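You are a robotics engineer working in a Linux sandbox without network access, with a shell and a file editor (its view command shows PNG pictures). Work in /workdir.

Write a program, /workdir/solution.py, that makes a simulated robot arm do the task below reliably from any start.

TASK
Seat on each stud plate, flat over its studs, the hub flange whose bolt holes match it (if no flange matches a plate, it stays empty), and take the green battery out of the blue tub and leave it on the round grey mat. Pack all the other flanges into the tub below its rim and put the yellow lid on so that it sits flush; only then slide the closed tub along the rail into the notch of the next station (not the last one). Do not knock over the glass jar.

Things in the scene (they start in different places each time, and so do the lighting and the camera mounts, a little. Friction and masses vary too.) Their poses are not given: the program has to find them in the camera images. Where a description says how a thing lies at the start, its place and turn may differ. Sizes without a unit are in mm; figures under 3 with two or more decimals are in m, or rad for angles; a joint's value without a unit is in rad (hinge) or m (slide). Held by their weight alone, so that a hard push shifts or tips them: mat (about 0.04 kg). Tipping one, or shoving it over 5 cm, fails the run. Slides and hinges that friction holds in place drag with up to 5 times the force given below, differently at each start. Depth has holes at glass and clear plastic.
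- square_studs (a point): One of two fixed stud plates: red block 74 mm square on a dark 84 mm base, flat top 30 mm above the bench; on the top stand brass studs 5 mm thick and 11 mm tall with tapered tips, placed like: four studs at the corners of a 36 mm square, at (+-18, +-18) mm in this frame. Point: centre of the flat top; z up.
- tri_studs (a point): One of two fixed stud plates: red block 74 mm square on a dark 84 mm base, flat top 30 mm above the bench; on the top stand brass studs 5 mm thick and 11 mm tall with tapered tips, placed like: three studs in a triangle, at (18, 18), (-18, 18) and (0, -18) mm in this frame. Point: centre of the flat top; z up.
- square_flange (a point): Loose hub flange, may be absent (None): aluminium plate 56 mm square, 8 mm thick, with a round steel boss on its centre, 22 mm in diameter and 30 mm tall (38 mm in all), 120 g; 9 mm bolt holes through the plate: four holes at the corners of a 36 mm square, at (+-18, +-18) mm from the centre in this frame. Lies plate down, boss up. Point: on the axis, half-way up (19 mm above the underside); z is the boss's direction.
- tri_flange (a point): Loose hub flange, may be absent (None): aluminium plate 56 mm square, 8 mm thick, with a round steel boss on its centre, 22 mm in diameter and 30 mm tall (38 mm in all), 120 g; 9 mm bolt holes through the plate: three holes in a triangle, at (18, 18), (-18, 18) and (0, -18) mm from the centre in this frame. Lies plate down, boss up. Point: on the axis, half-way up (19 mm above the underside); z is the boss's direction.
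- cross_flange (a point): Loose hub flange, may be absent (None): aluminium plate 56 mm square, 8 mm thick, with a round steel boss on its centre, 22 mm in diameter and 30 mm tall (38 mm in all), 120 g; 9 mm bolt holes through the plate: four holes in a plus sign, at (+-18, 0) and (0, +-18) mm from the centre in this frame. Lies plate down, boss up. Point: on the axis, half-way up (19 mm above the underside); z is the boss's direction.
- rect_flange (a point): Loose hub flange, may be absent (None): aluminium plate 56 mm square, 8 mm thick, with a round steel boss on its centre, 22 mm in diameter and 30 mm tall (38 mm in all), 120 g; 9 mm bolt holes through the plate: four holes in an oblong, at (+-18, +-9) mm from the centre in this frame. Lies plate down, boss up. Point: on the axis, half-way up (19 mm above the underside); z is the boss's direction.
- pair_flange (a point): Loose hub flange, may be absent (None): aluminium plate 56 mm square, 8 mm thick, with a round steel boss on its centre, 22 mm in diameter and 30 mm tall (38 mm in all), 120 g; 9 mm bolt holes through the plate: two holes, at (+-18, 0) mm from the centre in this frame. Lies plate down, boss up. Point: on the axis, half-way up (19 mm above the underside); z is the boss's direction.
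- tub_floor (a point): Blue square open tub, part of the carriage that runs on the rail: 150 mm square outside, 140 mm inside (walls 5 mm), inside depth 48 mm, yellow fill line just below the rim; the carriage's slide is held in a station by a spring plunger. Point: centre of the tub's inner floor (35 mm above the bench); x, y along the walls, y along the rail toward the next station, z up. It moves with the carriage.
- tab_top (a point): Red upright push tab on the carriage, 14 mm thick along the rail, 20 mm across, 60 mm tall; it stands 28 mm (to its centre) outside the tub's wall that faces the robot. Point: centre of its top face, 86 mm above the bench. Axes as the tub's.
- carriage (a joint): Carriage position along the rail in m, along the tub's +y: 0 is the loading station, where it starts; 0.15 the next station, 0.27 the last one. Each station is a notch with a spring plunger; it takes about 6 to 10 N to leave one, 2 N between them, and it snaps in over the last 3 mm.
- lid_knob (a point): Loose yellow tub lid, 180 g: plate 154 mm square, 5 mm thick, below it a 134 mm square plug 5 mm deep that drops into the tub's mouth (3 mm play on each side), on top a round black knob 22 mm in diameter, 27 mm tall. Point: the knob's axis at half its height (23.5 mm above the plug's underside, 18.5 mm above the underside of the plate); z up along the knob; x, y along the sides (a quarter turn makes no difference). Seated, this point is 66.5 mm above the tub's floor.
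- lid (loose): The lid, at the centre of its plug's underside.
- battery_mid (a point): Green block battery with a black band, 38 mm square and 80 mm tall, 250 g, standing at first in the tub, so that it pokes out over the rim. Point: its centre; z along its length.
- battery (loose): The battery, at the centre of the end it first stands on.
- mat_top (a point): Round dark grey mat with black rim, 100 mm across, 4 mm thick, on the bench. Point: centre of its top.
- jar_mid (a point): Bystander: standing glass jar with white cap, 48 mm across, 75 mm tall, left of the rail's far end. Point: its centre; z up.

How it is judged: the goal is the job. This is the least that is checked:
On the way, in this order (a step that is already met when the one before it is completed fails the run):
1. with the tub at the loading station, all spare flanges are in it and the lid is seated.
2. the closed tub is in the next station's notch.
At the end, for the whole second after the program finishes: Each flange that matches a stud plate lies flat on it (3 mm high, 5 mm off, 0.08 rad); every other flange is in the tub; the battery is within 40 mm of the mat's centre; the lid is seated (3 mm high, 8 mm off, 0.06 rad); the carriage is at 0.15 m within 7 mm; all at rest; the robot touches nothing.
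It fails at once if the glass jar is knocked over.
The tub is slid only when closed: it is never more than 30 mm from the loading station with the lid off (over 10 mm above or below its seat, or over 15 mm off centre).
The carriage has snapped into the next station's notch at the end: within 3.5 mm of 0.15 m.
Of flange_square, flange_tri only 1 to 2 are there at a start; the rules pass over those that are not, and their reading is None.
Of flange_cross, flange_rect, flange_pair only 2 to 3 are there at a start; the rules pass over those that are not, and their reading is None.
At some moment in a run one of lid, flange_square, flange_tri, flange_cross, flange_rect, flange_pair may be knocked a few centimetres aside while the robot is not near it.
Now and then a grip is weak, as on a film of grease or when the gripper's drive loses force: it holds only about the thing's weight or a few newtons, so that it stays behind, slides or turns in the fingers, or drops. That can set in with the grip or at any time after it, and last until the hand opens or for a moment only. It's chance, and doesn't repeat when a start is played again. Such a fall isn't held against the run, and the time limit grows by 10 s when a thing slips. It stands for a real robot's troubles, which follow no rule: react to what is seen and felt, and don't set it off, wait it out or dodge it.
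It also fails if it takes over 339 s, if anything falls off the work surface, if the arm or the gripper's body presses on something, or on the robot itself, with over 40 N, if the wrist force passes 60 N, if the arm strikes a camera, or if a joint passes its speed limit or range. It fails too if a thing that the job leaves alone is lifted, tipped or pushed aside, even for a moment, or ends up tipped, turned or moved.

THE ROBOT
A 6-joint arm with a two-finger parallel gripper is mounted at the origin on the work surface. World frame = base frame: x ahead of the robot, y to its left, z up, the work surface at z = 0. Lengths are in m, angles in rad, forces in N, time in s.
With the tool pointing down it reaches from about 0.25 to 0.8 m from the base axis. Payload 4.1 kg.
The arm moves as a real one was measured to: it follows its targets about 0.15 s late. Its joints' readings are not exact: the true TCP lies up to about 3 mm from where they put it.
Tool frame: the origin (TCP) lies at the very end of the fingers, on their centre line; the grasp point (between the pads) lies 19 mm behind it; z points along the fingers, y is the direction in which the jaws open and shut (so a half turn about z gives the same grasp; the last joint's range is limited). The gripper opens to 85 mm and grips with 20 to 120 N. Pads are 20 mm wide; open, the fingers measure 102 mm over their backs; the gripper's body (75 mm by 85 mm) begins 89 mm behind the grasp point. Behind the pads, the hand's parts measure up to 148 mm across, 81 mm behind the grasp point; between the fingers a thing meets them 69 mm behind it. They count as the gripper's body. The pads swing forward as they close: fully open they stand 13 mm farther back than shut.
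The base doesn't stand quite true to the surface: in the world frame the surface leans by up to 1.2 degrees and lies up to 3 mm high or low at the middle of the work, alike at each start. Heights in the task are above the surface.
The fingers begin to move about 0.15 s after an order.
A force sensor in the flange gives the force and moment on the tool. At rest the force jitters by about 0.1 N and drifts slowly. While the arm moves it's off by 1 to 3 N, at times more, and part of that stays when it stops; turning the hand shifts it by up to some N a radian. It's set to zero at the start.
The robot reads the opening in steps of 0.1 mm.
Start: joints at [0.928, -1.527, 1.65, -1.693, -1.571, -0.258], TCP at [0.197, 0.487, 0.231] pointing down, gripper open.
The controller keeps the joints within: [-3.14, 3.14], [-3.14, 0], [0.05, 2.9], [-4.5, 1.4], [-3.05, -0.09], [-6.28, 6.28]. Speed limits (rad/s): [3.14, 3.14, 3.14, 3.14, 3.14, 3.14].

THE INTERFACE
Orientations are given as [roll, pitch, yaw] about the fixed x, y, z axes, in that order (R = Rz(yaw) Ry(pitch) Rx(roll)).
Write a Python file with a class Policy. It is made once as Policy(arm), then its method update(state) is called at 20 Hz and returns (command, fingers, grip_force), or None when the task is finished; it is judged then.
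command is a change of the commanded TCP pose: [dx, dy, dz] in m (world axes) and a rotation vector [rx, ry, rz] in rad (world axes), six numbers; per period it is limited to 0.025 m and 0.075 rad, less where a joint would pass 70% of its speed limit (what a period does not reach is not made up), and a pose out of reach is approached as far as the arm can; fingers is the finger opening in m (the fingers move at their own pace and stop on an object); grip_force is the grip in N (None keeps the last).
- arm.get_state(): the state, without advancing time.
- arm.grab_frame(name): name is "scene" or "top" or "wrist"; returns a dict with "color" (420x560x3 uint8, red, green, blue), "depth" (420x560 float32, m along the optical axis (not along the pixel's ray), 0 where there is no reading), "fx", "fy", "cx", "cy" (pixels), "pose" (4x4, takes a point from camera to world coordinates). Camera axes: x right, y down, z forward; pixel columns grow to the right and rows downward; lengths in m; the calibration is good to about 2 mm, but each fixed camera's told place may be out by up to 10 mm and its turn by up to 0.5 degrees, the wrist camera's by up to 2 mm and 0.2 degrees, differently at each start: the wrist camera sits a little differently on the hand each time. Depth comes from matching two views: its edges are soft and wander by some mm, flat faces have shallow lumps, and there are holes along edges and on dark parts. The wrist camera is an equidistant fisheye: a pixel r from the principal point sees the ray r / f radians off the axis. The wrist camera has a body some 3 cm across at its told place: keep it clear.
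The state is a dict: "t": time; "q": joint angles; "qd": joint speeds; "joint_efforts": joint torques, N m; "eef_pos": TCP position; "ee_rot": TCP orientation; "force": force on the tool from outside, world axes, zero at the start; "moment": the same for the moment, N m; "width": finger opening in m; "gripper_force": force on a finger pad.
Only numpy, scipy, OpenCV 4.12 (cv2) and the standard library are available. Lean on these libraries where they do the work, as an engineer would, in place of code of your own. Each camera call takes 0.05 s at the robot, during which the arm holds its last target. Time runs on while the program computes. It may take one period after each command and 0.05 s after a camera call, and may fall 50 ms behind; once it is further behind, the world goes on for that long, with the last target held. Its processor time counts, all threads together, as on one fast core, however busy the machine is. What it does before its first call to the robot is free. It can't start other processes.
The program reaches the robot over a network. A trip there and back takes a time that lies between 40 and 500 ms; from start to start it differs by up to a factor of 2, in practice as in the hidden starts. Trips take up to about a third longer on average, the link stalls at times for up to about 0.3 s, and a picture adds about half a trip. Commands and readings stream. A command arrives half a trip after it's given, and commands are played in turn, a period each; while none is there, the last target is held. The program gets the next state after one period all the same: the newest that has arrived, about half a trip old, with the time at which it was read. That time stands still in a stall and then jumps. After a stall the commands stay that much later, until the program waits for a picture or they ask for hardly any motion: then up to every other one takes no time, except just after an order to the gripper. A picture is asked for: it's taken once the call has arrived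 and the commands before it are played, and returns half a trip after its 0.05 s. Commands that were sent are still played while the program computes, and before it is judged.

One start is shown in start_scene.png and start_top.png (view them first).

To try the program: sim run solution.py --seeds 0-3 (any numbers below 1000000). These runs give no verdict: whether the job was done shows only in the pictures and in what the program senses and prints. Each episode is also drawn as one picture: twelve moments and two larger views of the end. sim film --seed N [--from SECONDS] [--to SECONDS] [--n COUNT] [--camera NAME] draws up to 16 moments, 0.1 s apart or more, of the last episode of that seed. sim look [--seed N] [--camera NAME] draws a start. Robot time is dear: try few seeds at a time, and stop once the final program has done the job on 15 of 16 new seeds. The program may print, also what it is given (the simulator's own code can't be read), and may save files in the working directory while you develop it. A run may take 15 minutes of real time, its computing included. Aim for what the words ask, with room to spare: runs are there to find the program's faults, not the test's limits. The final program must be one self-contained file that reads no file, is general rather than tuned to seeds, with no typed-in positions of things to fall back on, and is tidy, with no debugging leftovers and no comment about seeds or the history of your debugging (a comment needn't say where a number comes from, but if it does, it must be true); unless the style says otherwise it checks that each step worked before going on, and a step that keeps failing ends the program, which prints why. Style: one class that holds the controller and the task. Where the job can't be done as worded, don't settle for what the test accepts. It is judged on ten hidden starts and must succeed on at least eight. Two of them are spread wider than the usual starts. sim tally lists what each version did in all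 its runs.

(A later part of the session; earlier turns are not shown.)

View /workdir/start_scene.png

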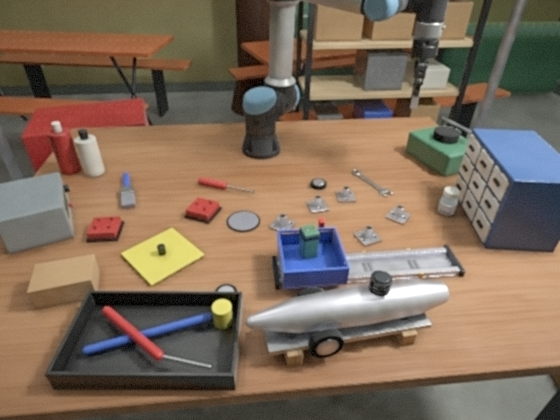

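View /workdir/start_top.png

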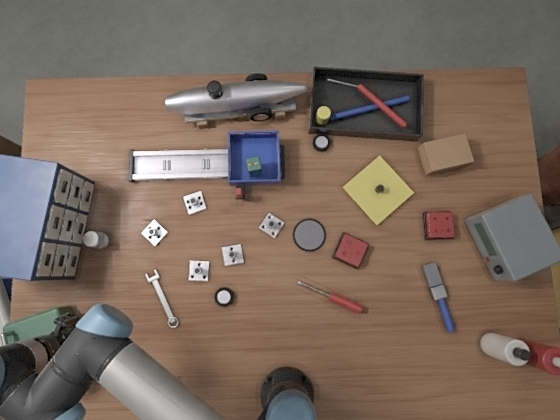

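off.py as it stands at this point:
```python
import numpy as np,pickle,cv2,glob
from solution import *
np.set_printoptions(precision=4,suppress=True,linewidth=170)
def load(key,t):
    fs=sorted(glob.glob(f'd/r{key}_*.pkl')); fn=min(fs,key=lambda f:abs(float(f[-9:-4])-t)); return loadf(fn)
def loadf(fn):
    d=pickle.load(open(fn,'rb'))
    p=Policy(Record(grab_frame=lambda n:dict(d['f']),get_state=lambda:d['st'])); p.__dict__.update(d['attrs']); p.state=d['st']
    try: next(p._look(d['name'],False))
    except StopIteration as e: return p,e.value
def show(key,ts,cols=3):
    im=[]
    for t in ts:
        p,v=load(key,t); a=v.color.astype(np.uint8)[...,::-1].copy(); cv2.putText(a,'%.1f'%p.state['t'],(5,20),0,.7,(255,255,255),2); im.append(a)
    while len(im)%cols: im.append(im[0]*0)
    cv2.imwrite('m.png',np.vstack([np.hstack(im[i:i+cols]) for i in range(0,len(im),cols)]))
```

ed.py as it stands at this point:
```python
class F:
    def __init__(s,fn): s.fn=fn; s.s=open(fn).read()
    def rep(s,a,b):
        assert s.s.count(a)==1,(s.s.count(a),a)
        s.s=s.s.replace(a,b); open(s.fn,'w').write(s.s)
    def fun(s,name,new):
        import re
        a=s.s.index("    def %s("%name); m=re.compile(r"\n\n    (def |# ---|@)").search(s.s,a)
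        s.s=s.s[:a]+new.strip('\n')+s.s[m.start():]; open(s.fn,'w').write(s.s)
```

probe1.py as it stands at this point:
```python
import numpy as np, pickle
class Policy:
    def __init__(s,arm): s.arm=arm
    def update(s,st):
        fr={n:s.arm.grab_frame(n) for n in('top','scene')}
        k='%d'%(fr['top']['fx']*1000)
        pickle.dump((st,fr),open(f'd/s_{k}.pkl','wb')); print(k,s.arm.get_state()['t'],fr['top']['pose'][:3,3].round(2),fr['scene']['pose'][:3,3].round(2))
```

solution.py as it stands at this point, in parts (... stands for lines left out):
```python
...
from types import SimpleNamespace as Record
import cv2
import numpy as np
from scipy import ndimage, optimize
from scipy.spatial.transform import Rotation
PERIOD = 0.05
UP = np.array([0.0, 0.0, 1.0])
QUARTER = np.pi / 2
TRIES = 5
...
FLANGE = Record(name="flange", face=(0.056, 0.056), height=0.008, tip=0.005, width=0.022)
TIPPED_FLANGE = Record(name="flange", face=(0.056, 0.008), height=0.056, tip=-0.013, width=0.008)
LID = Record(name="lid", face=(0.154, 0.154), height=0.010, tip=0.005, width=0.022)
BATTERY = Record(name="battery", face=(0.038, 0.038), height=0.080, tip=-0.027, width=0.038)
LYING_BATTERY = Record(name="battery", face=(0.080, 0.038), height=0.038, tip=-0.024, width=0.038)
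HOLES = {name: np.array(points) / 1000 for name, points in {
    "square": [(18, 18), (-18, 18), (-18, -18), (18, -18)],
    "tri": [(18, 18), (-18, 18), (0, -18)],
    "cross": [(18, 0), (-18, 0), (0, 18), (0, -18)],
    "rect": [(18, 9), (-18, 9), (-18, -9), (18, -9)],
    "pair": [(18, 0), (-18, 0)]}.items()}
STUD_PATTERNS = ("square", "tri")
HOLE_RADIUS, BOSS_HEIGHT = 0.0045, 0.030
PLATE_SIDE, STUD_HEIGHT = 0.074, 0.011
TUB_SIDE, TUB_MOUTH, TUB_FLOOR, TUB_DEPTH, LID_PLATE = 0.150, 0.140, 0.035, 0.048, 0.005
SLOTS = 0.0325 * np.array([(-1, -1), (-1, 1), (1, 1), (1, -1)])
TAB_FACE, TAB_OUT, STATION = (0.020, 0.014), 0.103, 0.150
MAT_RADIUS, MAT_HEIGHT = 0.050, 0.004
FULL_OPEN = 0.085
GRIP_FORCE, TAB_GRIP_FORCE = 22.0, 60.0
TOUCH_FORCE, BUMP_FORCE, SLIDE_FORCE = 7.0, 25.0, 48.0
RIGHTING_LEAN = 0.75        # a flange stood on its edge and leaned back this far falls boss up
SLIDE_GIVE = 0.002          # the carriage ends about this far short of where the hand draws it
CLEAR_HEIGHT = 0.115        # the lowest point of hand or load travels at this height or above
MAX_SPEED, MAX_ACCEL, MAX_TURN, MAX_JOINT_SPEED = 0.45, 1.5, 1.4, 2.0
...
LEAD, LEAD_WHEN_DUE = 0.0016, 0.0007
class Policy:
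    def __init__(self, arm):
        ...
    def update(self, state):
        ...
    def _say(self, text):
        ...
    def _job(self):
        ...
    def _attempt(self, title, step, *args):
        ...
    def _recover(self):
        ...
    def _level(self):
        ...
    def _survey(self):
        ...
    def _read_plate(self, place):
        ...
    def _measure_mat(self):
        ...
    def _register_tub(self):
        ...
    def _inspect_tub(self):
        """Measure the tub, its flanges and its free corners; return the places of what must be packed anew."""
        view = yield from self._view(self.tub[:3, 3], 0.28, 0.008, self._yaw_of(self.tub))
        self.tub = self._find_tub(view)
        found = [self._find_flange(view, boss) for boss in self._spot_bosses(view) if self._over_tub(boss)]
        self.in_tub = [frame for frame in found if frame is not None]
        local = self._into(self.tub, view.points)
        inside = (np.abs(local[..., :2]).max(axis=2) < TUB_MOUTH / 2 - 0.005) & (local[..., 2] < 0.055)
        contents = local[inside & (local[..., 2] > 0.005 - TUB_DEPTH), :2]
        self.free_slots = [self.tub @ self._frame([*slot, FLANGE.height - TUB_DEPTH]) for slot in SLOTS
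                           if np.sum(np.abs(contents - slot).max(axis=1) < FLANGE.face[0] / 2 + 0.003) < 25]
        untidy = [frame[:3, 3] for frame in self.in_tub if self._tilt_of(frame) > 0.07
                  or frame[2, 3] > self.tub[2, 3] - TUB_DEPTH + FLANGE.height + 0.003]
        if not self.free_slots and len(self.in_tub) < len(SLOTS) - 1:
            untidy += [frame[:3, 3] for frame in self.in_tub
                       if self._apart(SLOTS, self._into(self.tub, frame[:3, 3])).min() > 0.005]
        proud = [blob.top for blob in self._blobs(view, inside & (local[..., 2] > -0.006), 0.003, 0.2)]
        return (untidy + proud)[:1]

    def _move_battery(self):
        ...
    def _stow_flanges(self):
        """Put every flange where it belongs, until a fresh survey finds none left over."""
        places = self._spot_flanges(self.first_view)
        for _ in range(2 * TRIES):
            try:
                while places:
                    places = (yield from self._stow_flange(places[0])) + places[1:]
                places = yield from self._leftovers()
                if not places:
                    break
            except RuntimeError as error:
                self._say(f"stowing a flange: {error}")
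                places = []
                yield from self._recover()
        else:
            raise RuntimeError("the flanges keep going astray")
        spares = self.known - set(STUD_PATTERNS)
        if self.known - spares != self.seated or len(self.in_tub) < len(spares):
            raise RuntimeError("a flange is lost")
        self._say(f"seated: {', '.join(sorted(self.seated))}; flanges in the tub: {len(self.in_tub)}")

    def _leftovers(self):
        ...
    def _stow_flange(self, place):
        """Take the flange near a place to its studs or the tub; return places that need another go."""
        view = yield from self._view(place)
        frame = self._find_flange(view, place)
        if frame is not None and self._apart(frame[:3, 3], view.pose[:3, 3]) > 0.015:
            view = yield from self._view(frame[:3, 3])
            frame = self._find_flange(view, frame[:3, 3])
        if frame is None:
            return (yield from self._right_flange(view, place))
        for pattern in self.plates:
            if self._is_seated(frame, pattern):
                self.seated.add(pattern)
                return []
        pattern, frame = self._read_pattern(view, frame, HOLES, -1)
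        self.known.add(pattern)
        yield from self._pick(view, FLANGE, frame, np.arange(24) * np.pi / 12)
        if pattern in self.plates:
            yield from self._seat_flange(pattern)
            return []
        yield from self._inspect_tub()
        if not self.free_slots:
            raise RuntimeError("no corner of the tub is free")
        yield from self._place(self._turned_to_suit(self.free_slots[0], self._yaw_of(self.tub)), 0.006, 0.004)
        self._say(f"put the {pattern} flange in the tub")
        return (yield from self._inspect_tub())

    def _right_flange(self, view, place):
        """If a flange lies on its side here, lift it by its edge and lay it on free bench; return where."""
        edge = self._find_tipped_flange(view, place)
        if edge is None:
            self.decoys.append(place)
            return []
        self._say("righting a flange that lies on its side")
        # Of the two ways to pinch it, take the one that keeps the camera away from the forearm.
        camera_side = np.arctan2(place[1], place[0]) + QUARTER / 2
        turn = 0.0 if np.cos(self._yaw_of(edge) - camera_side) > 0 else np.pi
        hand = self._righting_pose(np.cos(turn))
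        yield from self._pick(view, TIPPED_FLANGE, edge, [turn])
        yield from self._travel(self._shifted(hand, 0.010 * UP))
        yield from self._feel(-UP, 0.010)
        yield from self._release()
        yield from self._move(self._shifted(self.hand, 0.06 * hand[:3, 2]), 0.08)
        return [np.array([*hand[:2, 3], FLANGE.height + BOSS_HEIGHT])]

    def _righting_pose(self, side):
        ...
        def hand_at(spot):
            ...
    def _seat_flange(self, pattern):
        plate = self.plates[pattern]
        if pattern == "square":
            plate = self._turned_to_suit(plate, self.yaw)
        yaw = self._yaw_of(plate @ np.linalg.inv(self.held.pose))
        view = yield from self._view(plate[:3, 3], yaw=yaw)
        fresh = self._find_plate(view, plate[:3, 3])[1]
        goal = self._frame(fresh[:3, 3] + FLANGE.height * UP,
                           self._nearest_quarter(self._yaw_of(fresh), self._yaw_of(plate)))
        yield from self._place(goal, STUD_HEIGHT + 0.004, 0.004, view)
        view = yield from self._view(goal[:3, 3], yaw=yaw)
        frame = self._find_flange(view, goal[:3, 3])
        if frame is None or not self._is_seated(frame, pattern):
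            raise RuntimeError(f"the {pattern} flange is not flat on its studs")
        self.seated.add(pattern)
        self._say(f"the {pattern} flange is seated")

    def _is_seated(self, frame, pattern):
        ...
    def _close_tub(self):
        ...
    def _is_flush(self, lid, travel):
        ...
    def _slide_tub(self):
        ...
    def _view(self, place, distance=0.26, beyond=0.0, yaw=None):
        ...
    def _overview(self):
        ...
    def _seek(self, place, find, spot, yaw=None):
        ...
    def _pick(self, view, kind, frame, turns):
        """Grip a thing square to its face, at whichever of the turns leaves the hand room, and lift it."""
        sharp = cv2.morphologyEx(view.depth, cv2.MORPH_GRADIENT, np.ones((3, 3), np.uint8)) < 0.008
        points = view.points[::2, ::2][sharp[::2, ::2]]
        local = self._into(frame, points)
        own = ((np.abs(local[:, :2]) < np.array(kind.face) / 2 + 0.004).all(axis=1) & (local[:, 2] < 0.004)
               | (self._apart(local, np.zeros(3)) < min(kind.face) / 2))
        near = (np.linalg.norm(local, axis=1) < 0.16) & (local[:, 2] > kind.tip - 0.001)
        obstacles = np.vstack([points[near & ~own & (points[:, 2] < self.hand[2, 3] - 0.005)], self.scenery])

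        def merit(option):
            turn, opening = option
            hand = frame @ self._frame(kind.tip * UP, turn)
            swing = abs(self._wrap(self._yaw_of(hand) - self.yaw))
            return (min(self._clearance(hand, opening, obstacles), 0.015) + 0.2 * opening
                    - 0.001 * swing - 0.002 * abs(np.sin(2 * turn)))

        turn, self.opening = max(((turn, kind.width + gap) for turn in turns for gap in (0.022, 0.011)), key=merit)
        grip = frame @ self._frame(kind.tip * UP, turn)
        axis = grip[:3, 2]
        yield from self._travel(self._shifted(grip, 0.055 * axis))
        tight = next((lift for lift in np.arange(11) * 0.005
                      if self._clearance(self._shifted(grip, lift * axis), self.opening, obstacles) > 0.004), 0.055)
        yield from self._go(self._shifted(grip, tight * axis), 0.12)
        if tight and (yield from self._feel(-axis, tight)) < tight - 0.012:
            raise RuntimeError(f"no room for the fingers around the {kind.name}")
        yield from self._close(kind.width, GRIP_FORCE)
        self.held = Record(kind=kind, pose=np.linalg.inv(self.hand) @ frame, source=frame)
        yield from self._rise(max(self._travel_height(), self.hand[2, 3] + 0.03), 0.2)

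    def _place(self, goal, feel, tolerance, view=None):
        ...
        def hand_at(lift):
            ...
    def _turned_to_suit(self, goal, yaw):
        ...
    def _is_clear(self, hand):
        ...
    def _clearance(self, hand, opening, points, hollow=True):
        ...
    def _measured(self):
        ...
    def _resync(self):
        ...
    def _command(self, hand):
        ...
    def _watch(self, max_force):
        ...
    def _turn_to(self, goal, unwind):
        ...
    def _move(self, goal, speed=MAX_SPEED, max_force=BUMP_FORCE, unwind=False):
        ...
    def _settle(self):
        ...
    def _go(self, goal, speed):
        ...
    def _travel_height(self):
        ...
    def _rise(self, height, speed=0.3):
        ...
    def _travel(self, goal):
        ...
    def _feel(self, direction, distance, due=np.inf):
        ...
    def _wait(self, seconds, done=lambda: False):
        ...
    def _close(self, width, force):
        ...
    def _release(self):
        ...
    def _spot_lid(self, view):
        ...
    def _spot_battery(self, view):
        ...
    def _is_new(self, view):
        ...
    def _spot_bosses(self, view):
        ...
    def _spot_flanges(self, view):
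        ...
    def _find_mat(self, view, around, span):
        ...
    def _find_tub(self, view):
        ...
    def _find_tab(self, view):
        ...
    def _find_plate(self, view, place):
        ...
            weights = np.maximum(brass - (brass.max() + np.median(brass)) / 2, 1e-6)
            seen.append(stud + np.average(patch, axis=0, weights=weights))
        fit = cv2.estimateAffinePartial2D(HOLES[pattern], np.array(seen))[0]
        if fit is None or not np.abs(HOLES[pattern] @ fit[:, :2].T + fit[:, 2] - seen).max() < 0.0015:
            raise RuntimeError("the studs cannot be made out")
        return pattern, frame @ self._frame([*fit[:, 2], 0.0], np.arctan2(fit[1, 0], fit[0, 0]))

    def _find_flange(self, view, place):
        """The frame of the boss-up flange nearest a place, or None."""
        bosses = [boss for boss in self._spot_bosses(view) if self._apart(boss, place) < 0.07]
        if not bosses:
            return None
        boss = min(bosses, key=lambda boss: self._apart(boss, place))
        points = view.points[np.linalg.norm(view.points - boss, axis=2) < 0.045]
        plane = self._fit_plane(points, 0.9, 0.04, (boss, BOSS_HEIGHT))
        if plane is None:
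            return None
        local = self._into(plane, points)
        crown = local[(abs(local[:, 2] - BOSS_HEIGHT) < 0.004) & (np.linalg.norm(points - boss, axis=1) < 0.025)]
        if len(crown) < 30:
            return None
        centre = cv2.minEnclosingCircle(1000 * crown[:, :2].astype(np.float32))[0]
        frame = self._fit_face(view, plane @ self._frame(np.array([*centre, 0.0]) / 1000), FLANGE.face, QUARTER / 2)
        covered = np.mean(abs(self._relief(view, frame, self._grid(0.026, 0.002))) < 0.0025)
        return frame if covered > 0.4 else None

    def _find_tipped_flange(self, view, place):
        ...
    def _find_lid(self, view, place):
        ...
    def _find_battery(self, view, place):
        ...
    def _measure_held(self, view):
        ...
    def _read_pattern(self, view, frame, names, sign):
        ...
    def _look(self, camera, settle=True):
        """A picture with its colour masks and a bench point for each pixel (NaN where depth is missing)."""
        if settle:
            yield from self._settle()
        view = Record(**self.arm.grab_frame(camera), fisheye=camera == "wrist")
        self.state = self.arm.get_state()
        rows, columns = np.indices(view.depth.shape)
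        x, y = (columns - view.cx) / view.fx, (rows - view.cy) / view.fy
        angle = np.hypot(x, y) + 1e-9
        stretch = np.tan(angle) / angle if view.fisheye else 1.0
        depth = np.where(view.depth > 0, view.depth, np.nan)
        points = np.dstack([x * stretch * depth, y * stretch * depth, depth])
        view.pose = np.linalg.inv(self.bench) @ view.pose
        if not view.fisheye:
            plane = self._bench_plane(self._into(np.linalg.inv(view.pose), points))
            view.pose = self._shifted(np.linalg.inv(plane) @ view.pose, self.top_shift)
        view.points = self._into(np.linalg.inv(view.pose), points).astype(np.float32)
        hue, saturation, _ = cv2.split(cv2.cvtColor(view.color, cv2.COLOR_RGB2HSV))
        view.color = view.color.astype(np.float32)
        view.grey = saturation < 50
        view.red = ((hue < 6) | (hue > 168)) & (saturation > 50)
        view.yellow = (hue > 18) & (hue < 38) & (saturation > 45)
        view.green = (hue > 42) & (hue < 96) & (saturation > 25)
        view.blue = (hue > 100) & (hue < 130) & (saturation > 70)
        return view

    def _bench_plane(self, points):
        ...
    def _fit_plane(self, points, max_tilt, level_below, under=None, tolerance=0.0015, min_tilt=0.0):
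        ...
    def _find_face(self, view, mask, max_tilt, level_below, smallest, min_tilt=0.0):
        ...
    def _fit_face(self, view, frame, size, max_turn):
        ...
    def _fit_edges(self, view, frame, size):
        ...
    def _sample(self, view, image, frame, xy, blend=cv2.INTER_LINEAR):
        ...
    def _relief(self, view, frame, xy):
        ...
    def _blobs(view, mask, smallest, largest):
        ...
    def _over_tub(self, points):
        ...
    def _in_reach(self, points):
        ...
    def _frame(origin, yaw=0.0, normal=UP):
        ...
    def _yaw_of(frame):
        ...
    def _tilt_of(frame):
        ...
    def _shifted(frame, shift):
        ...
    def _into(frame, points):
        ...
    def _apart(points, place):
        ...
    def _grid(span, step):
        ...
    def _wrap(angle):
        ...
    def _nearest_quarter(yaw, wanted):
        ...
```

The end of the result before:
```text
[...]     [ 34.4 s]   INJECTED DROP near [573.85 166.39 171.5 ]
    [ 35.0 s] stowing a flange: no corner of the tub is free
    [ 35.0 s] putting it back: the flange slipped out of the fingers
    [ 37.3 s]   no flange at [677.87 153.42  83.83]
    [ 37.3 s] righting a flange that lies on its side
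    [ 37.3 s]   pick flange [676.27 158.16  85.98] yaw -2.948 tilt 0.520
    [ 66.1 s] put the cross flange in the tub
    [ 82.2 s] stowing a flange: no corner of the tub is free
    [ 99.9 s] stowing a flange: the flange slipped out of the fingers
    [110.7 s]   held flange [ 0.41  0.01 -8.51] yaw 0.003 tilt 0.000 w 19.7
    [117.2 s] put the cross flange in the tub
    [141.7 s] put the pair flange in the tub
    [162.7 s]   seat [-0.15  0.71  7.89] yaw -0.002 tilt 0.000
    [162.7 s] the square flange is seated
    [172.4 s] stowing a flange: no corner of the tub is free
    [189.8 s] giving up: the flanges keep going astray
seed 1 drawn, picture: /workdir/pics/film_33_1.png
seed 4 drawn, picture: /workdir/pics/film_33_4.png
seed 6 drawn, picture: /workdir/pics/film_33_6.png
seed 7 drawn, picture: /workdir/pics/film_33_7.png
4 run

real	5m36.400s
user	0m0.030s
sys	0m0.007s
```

```bash
cd /workdir; python3 -c "
from off import *
ts=[68,82,172];show('15690',ts);a=cv2.imread('m.png');o=[]
for t in ts:
  p,v=load('15690',t);tub=p._find_tub(v);print(p._into(p.tub,tub[:3,3]));l=p._into(tub,v.points)
  m=(np.abs(l[...,:2]).max(2)<.065)&(l[...,2]<.055)&(l[...,2]>-.043)
  b=v.color.astype(np.uint8)[...,::-1].copy();b[m]=0,255,0;o.append(b)
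  print([(np.abs(l[m][:,:2]-s).max(1)<.031).sum() for s in SLOTS])
show('15690',[102,105,174.5]);c=cv2.imread('m.png')
cv2.imwrite('m.png',np.vstack([a,np.hstack(o),c]))"; sim film --seed 6 --from 38 --to 53 --n 16
```

View /workdir/m.png

```text
[0. 0. 0.]
[np.int64(0), np.int64(0), np.int64(3978), np.int64(0)]
[ 0.0001  0.0001 -0.    ]
[np.int64(1142), np.int64(1850), np.int64(423), np.int64(306)]
[ 0.0002 -0.0001 -0.    ]
[np.int64(26), np.int64(84), np.int64(4010), np.int64(4152)]
picture: /workdir/pics/part_0_6.png
```

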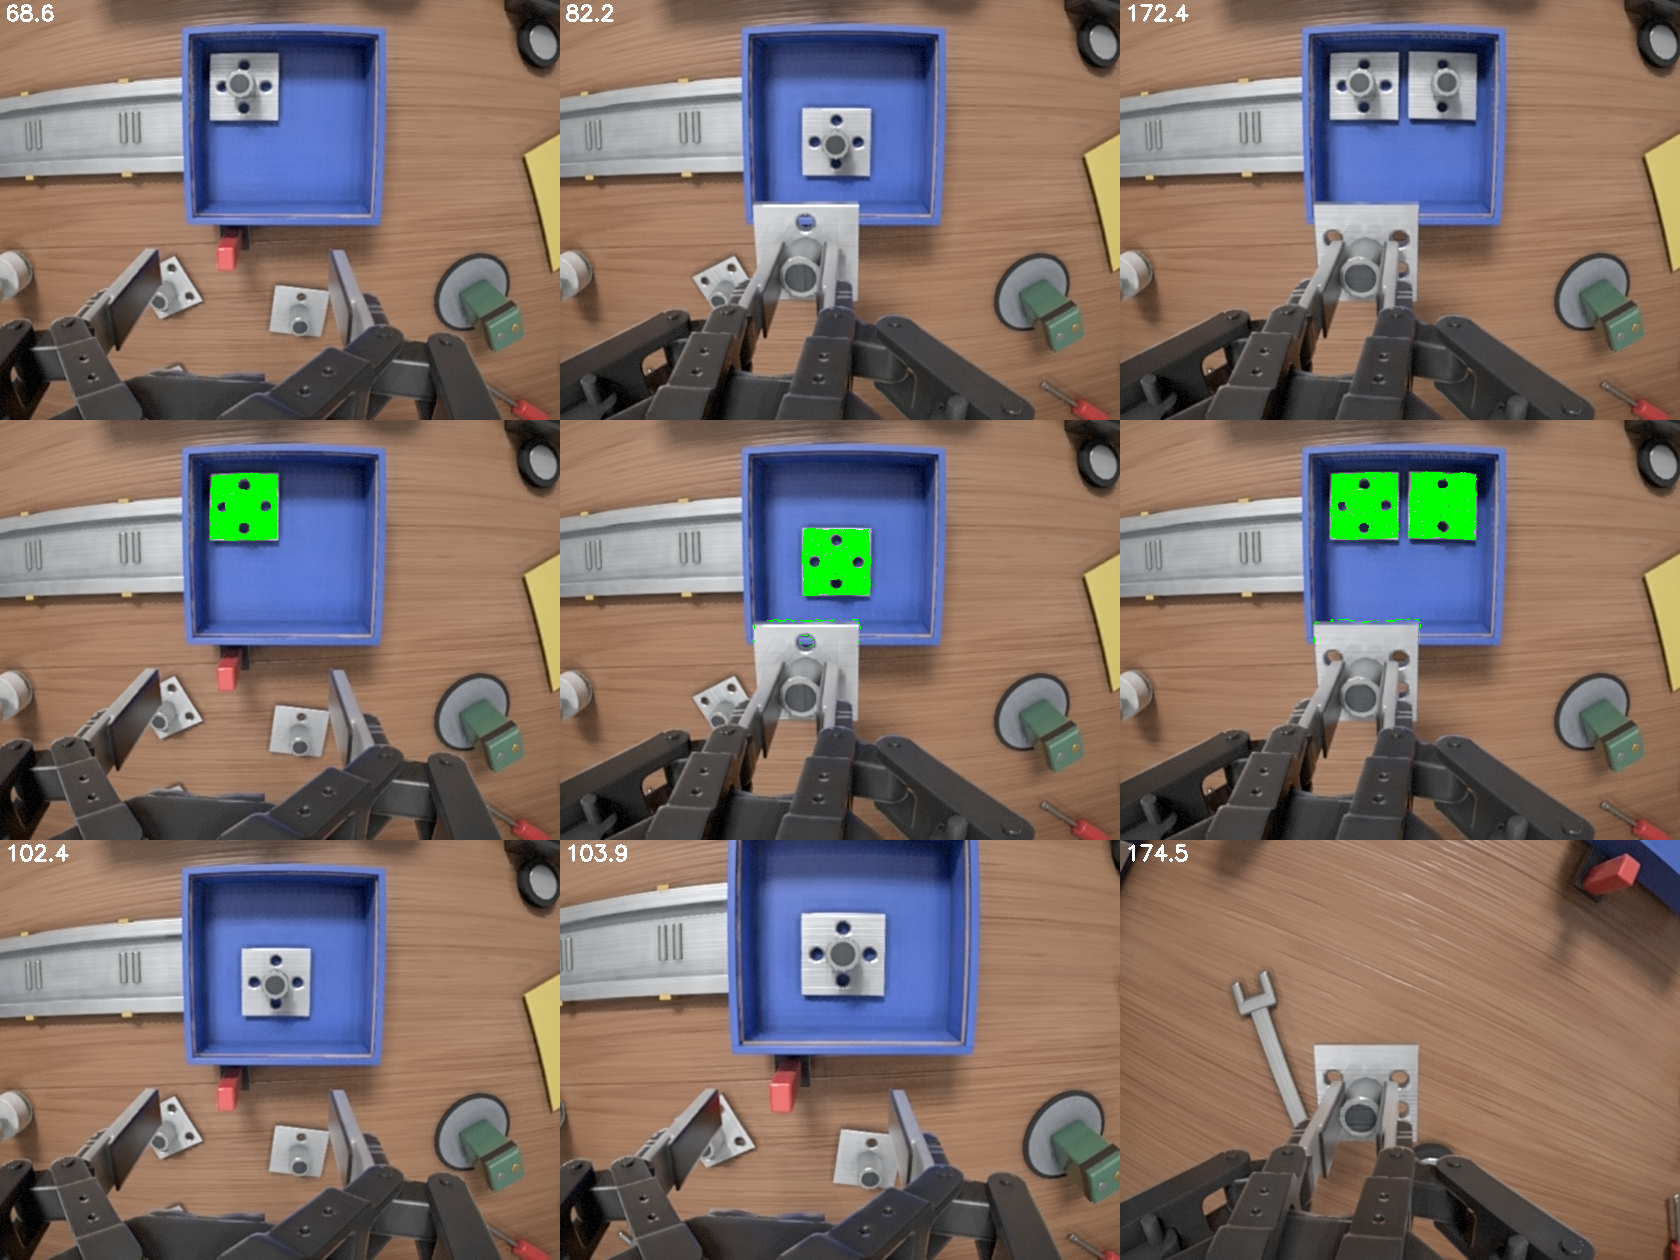

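```bash
cd /workdir; python3 - <<'E'
from ed import F
f=F('solution.py')
f.rep("""        sharp = cv2.morphologyEx(view.depth, cv2.MORPH_GRADIENT, np.ones((3, 3), np.uint8)) < 0.008
        points = view.points[::2, ::2][sharp[::2, ::2]]
""","""        points = view.points[::2, ::2][view.solid[::2, ::2]]
""")
f.rep("        hue, saturation, _ =","""        # Depth blurs across a step, which leaves points hanging in the air.
        view.solid = cv2.morphologyEx(view.depth, cv2.MORPH_GRADIENT, np.ones((3, 3), np.uint8)) < 0.008
        hue, saturation, _ =""")
f.rep("TUB_MOUTH / 2 - 0.005) & (local[..., 2] < 0.055)","TUB_MOUTH / 2 - 0.005) & (local[..., 2] < 0.055) & view.solid")
f.rep("""        for _ in range(2 * TRIES):
            try:
                while places:
                    places = (yield from self._stow_flange(places[0])) + places[1:]
                places = yield from self._leftovers()
                if not places:
                    break
            except RuntimeError as error:
                self._say(f"stowing a flange: {error}")
                places = []
                yield from self._recover()
        else:
            raise RuntimeError("the flanges keep going astray")
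""","""        for _ in range(len(HOLES) * TRIES):
            try:
                places = places or (yield from self._leftovers())
                if not places:
                    break
                places = (yield from self._stow_flange(places[0])) + places[1:]
            except RuntimeError as error:
                self._say(f"stowing a flange: {error}")
                if places and self._apart(self.hand[:3, 3], places[0]) > 0.05:
                    places = []
                yield from self._recover()
        else:
            raise RuntimeError("a flange is still out of place after many tries")
""")
f.rep("bosses = [boss for boss in self._spot_bosses(view) if self._apart(boss, place) < 0.07]",
"""bosses = [boss for boss in self._spot_bosses(view)
                  if self._apart(boss, place) < reach and self._over_tub(boss) == self._over_tub(place)]""")
f.rep("def _find_flange(self, view, place):","def _find_flange(self, view, place, reach=0.035):")
f.rep("""        frame = self._find_flange(view, place)
        if frame is not None and""","""        frame = self._find_flange(view, place)
        if frame is None:
            edge = self._find_tipped_flange(view, place)
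            if edge is not None:
                return [(yield from self._right_flange(view, edge))]
            frame = self._find_flange(view, place, reach=0.1)
        if frame is not None and""")
f.rep("""            return (yield from self._right_flange(view, place))
""","""            self.decoys.append(place)
            return []
""")
f.rep('''    def _right_flange(self, view, place):
        """If a flange lies on its side here, lift it by its edge and lay it on free bench; return where."""
        edge = self._find_tipped_flange(view, place)
        if edge is None:
            self.decoys.append(place)
            return []
''','''    def _right_flange(self, view, edge):
        """Lift a flange that lies on its side by its edge and lay it boss up on free bench; return where."""
''')
f.rep("np.arctan2(place[1], place[0]) + QUARTER","np.arctan2(edge[1, 3], edge[0, 3]) + QUARTER")
f.rep("return [np.array([*hand[:2, 3], FLANGE.height + BOSS_HEIGHT])]","return np.array([*hand[:2, 3], FLANGE.height + BOSS_HEIGHT])")
f.rep("fresh = self._find_plate(view, plate[:3, 3])[1]","fresh = self.plates[pattern] = self._find_plate(view, plate[:3, 3])[1]")
E
cat > probe1.py <<'E'
import numpy as np, pickle
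class Policy:
    def __init__(s,arm): s.arm=arm
    def update(s,st):
        fr={n:s.arm.grab_frame(n) for n in('wrist','top')}
        k='%05d'%(int(fr['wrist']['color'].sum())%100000)
        pickle.dump((st,fr),open(f'd/t_{k}.pkl','wb')); print(k)
E
sim run probe1.py --seeds 100-129 | grep -E "^ +[0-9]{5}" | tr -d ' ' > keys.txt
cat > surv.py <<'E'
from off import *
def run(k,gain=(1,1,1),sat=1):
    st,fr=pickle.load(open(f'd/t_{k}.pkl','rb'))
    c=fr['top']['color']*np.array(gain);c=c.mean(2,keepdims=True)*(1-sat)+c*sat
    fr['top']['color']=np.clip(c,0,255).astype(np.uint8)
    p=Policy(Record(grab_frame=lambda n:dict(fr[n]),get_state=lambda:st));p.state=st
    p._settle=lambda:iter(())
    list(p._level())
    try: next(p._survey())
    except StopIteration as e: pl=e.value
    p.battery_at=p.tub[:3,3]
    return p,pl,p._spot_flanges(p.first_view)
o=[];uv=np.dstack(np.indices((420,560))[::-1]).astype(np.float32)
for i,k in enumerate(open('keys.txt').read().split()):
    p,pl,fl=run(k);v=p.first_view;a=v.color.astype(np.uint8)[...,::-1].copy()
    for pts,col in((pl,(255,0,0)),(fl,(0,255,0)),([p.mat,p.lid_at,p.tub[:3,3]],(0,0,255))):
        for q in pts: cv2.circle(a,tuple(p._sample(v,uv,p._frame(q),np.zeros((1,2)))[0].astype(int)),14,col,1)
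    cv2.putText(a,str(100+i),(75,110),0,.5,(255,255,255),1);o.append(a[95:325,70:460])
    bad=[]
    for g,s in(((.6,.6,.6),1),((1.3,1.3,1.3),1),((1.07,1,.9),1),((.92,1,1.08),1),((1,1,1),.7),((1,1,1),1.4)):
        try:
            q,pl2,fl2=run(k,g,s)
            if len(fl2)!=len(fl) or np.abs(q.mat-p.mat).max()>.01 or np.abs(q.lid_at-p.lid_at).max()>.02 or np.abs(np.array(pl)-pl2).max()>.01: bad.append((g,s,len(fl2),(q.mat-p.mat).round(2)))
        except RuntimeError as e: bad.append((g,s,str(e)))
    print(100+i,len(fl),p.tub[:2,3].round(2),round(p._yaw_of(p.tub),2),bad)
cv2.imwrite('m.png',np.vstack([np.hstack(o[i:i+5]) for i in range(0,30,5)]))
E
python3 surv.py
```

View /workdir/m.png

```text
100 4 [0.66 0.05] -0.1 [((0.92, 1, 1.08), 1, 5, array([-0.04,  0.22,  0.  ]))]
101 3 [0.68 0.03] 0.01 [((1.07, 1, 0.9), 1, 2, array([-0., -0., -0.]))]
102 5 [0.7  0.06] -0.03 [((0.92, 1, 1.08), 1, 6, array([0., 0., 0.])), ((1, 1, 1), 0.7, 6, array([ 0.,  0., -0.]))]
103 3 [0.62 0.12] 0.11 []
104 4 [ 0.6  -0.03] -0.04 [((0.92, 1, 1.08), 1, 'the mat is not in sight')]
105 4 [ 0.63 -0.07] -0.0 []
106 4 [ 0.64 -0.01] -0.03 [((0.92, 1, 1.08), 1, 4, array([0.12, 0.61, 0.  ]))]
107 4 [0.68 0.01] 0.05 []
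108 5 [0.67 0.12] -0.02 [((1.07, 1, 0.9), 1, 'the tub and both stud plates are not in sight'), ((0.92, 1, 1.08), 1, 5, array([-0.09,  0.42,  0.  ]))]
109 3 [0.67 0.  ] -0.08 [((0.92, 1, 1.08), 1, 3, array([-0.17,  0.44, -0.  ]))]
110 5 [0.7  0.06] -0.03 [((1.07, 1, 0.9), 1, 'the tub and both stud plates are not in sight'), ((0.92, 1, 1.08), 1, 'the mat is not in sight')]
111 4 [0.69 0.09] 0.0 []
112 5 [0.64 0.14] -0.11 []
113 3 [0.69 0.08] -0.01 [((0.92, 1, 1.08), 1, 'the mat is not in sight')]
114 3 [0.65 0.03] 0.04 []
115 4 [0.7  0.08] 0.06 [((1.07, 1, 0.9), 1, 'the tub and both stud plates are not in sight')]
116 3 [0.69 0.14] 0.09 [((0.92, 1, 1.08), 1, 3, array([-0.22,  0.36,  0.  ]))]
117 4 [0.64 0.02] -0.02 [((1.07, 1, 0.9), 1, 5, array([ 0., -0.,  0.])), ((0.92, 1, 1.08), 1, 4, array([-0.12,  0.37,  0.  ])), ((1, 1, 1), 0.7, 5, array([0., 0., 0.]))]
118 5 [0.67 0.12] -0.06 []
119 3 [0.67 0.06] -0.04 []
120 4 [0.69 0.03] 0.04 [((0.92, 1, 1.08), 1, 4, array([0.01, 0.16, 0.  ]))]
121 5 [ 0.62 -0.03] -0.01 [((1.07, 1, 0.9), 1, 'the tub and both stud plates are not in sight'), ((1, 1, 1), 0.7, 6, array([0., 0., 0.]))]
122 5 [0.64 0.01] -0.07 [((1.07, 1, 0.9), 1, 'the tub and both stud plates are not in sight'), ((0.92, 1, 1.08), 1, 'the mat is not in sight'), ((1, 1, 1), 0.7, 'the tub and both stud plates are not in sight')]
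123 3 [0.6 0. ] -0.05 []
Traceback (most recent call last):
  File "/workdir/surv.py", line 15, in <module>
    p,pl,fl=run(k);v=p.first_view;a=v.color.astype(np.uint8)[...,::-1].copy()
            ~~~^^^
  File "/workdir/surv.py", line 9, in run
    try: next(p._survey())
         ~~~~^^^^^^^^^^^^^
  File "/workdir/solution.py", line 150, in _survey
    raise RuntimeError("the tub and both stud plates are not in sight")
RuntimeError: the tub and both stud plates are not in sight
```

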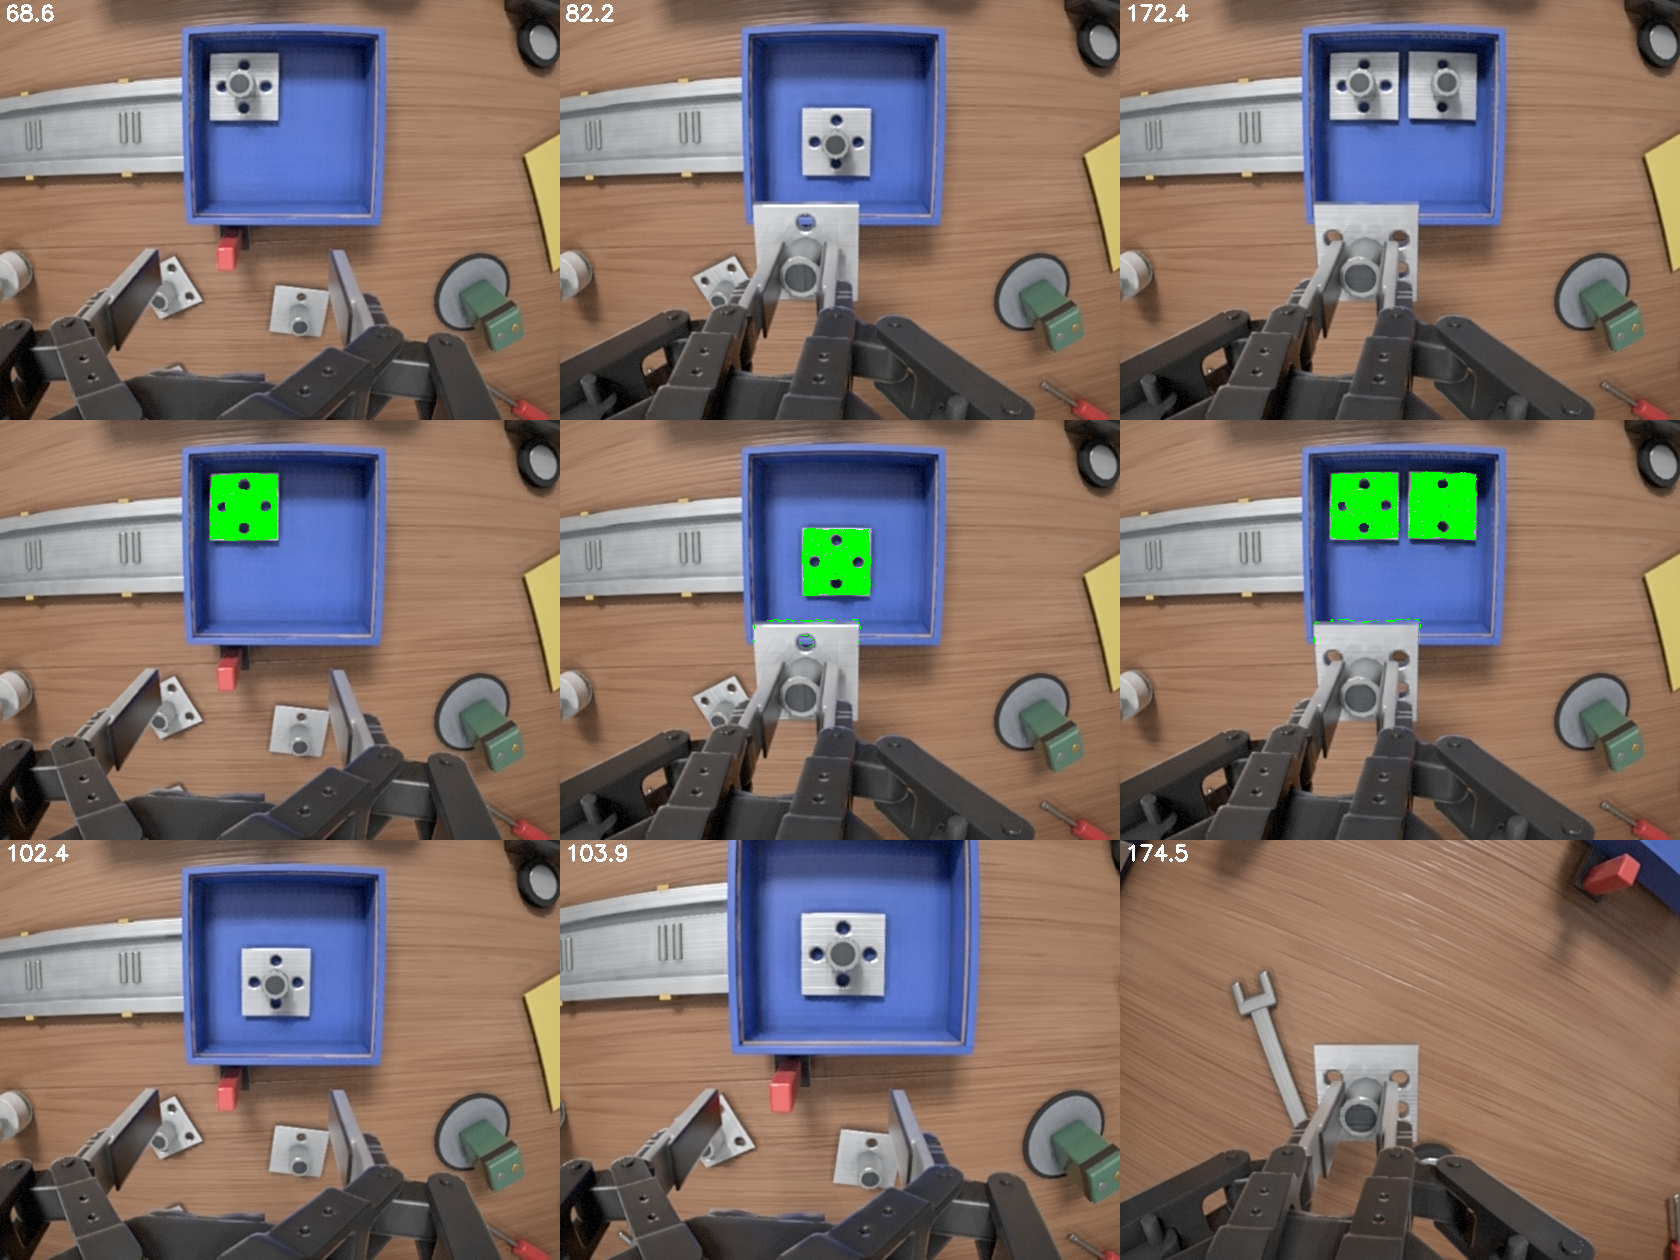

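```bash
cd /workdir; cat > c.py <<'E'
from off import *
o=[]
for i,k in enumerate(open('keys.txt').read().split()):
    st,fr=pickle.load(open(f'd/t_{k}.pkl','rb'))
    p=Policy(Record(grab_frame=lambda n:dict(fr[n]),get_state=lambda:st));p.state=st;p._settle=lambda:iter(());list(p._level())
    try: next(p._survey())
    except (StopIteration,RuntimeError): pass
    v=p.first_view;z=v.points[...,2];r=p._in_reach(v.points);hsv=cv2.cvtColor(fr['top']['color'],cv2.COLOR_RGB2HSV).astype(int);hsv[...,0]=(hsv[...,0]+30)%180-30
    w=r&(abs(z)<.002);pl=p._blobs(v,r&(z>.02)&(z<.045),.06,.095)
    ps=[np.median(hsv[p._apart(v.points,b.top)<.025],0) for b in pl]
    print(100+i,np.median(hsv[w],0),np.percentile(hsv[w][:,1],3),'grey',np.median(v.color[r&v.grey&(z>.004)],0),ps,np.median(cv2.cvtColor(fr['wrist']['color'],cv2.COLOR_RGB2HSV)[100:250,250:].reshape(-1,3),0))
    if i in(24,22,10):
        a=v.color.astype(np.uint8)[...,::-1].copy();b=a.copy();b[v.blue]=255,0,0;b[v.red]=0,0,255;b[v.grey]=255,0,255;o.append(np.vstack([a,b]))
cv2.imwrite('m.png',np.hstack(o))
E
python3 c.py
```

View /workdir/m.png

```text
100 [ 12.  86. 134.] 64.0 grey [122. 122. 121.] [array([  2., 100., 154.]), array([  1., 119., 142.])] [ 12.  99. 144.]
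101 [ 11.  90. 144.] 51.0 grey [122. 117. 117.] [array([  0., 101., 165.]), array([  0., 111., 157.]), array([  0.,   6., 114.])] [ 12.  94. 171.]
102 [ 12.  96. 143.] 72.0 grey [123. 121. 121.] [array([  1.,  88., 175.]), array([  1., 102., 166.])] [ 13. 102. 163.]
103 [ 12.  93. 143.] 79.0 grey [134. 132. 129.] [array([  1., 126., 163.]), array([  1., 121., 130.])] [ 12. 101. 161.]
104 [ 10.  90. 144.] 65.0 grey [127. 124. 125.] [array([  0.,  90., 179.]), array([  0., 100., 175.])] [ 11.  97. 167.]
105 [ 12.  92. 138.] 66.0 grey [111. 109. 108.] [array([  0., 120., 142.]), array([  0., 119., 138.])] [ 12. 101. 169.]
106 [ 12.  94. 137.] 59.0 grey [123. 123. 125.] [array([  0., 118., 154.]), array([  0., 124., 151.])] [ 13. 100. 157.]
107 [ 11.  97. 145.] 80.0 grey [130. 127. 125.] [array([  0., 121., 175.]), array([  0., 125., 167.])] [ 11. 107. 149.]
108 [ 12.  84. 130.] 59.0 grey [117. 115. 117.] [array([  0., 118., 151.]), array([  0., 123., 150.])] [ 12.  76. 151.]
109 [ 11.  82. 139.] 46.0 grey [124. 122. 123.] [array([  0., 107., 167.]), array([  0., 106., 170.])] [ 11.  88. 171.]
110 [ 11.  88. 140.] 49.0 grey [124. 123. 122.] [array([  0.,  99., 165.]), array([  1.,  72., 183.])] [ 12.  97. 150.]
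111 [ 12.  97. 149.] 67.0 grey [126. 123. 123.] [array([  0., 112., 152.]), array([  0., 112., 156.])] [ 12. 106. 174.]
112 [ 12.  98. 138.] 75.0 grey [120. 115. 112.] [array([  0., 120., 144.]), array([  0., 109., 143.])] [ 12. 103. 178.]
113 [ 12.  86. 146.] 69.0 grey [122. 118. 118.] [array([  1., 110., 157.]), array([  1., 105., 151.])] [ 13. 101. 138.]
114 [ 11.  87. 133.] 49.0 grey [115. 113. 110.] [array([  0., 121., 140.]), array([  0., 125., 134.])] [ 12.  96. 162.]
115 [ 11.  91. 135.] 66.0 grey [112. 112. 111.] [array([  0., 122., 133.]), array([  0., 125., 131.])] [ 12.  96. 174.]
116 [ 11.  88. 139.] 69.0 grey [115. 114. 115.] [array([  2., 100., 140.]), array([  2., 104., 139.])] [ 12. 106. 175.]
117 [ 11.  87. 136.] 57.0 grey [125. 122. 123.] [array([  0., 111., 167.]), array([  0., 113., 169.])] [ 12.  89. 165.]
118 [ 12.  96. 138.] 71.0 grey [123. 121. 120.] [array([  1., 102., 139.]), array([  0., 117., 141.])] [ 12. 109. 176.]
119 [ 11.  97. 144.] 80.0 grey [125. 119. 118.] [array([  0., 110., 173.]), array([  0., 112., 167.])] [ 12. 113. 159.]
120 [ 12.  88. 144.] 69.0 grey [125. 120. 120.] [array([  0., 110., 157.]), array([  0., 107., 155.])] [ 12.  96. 165.]
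121 [ 11.  95. 136.] 64.0 grey [119. 117. 115.] [array([  2., 109., 135.]), array([  2., 114., 139.])] [ 12. 102. 169.]
122 [ 12.  85. 132.] 46.0 grey [117. 112. 110.] [array([  1., 120., 139.]), array([  2., 122., 141.])] [ 12.  92. 173.]
123 [ 11.  90. 135.] 64.0 grey [116. 110. 109.] [array([  0., 121., 147.]), array([  0., 112., 147.])] [ 12.  99. 163.]
124 [ 12.  88. 143.] 67.0 grey [132. 128. 128.] [array([  2.,  34., 200.]), array([  1.,  65., 171.])] [ 12. 101. 155.]
125 [ 11.  88. 137.] 51.0 grey [120. 119. 119.] [array([  2., 120., 162.]), array([  2., 125., 154.])] [ 11.  97. 172.]
126 [ 12.  97. 135.] 71.0 grey [122. 118. 116.] [array([  0., 122., 144.]), array([  0., 124., 146.])] [ 13.  94. 163.]
127 [ 11.  84. 132.] 55.0 grey [124. 122. 122.] [array([  1., 115., 147.]), array([  1., 110., 151.])] [ 11.  88. 160.]
128 [ 12. 100. 145.] 80.0 grey [122. 120. 118.] [array([  1., 123., 169.]), array([  1., 131., 167.])] [ 12. 103. 154.]
129 [ 11.  94. 149.] 71.0 grey [126. 123. 122.] [array([  0., 114., 155.]), array([  0., 101., 161.])] [ 12. 104. 168.]
```

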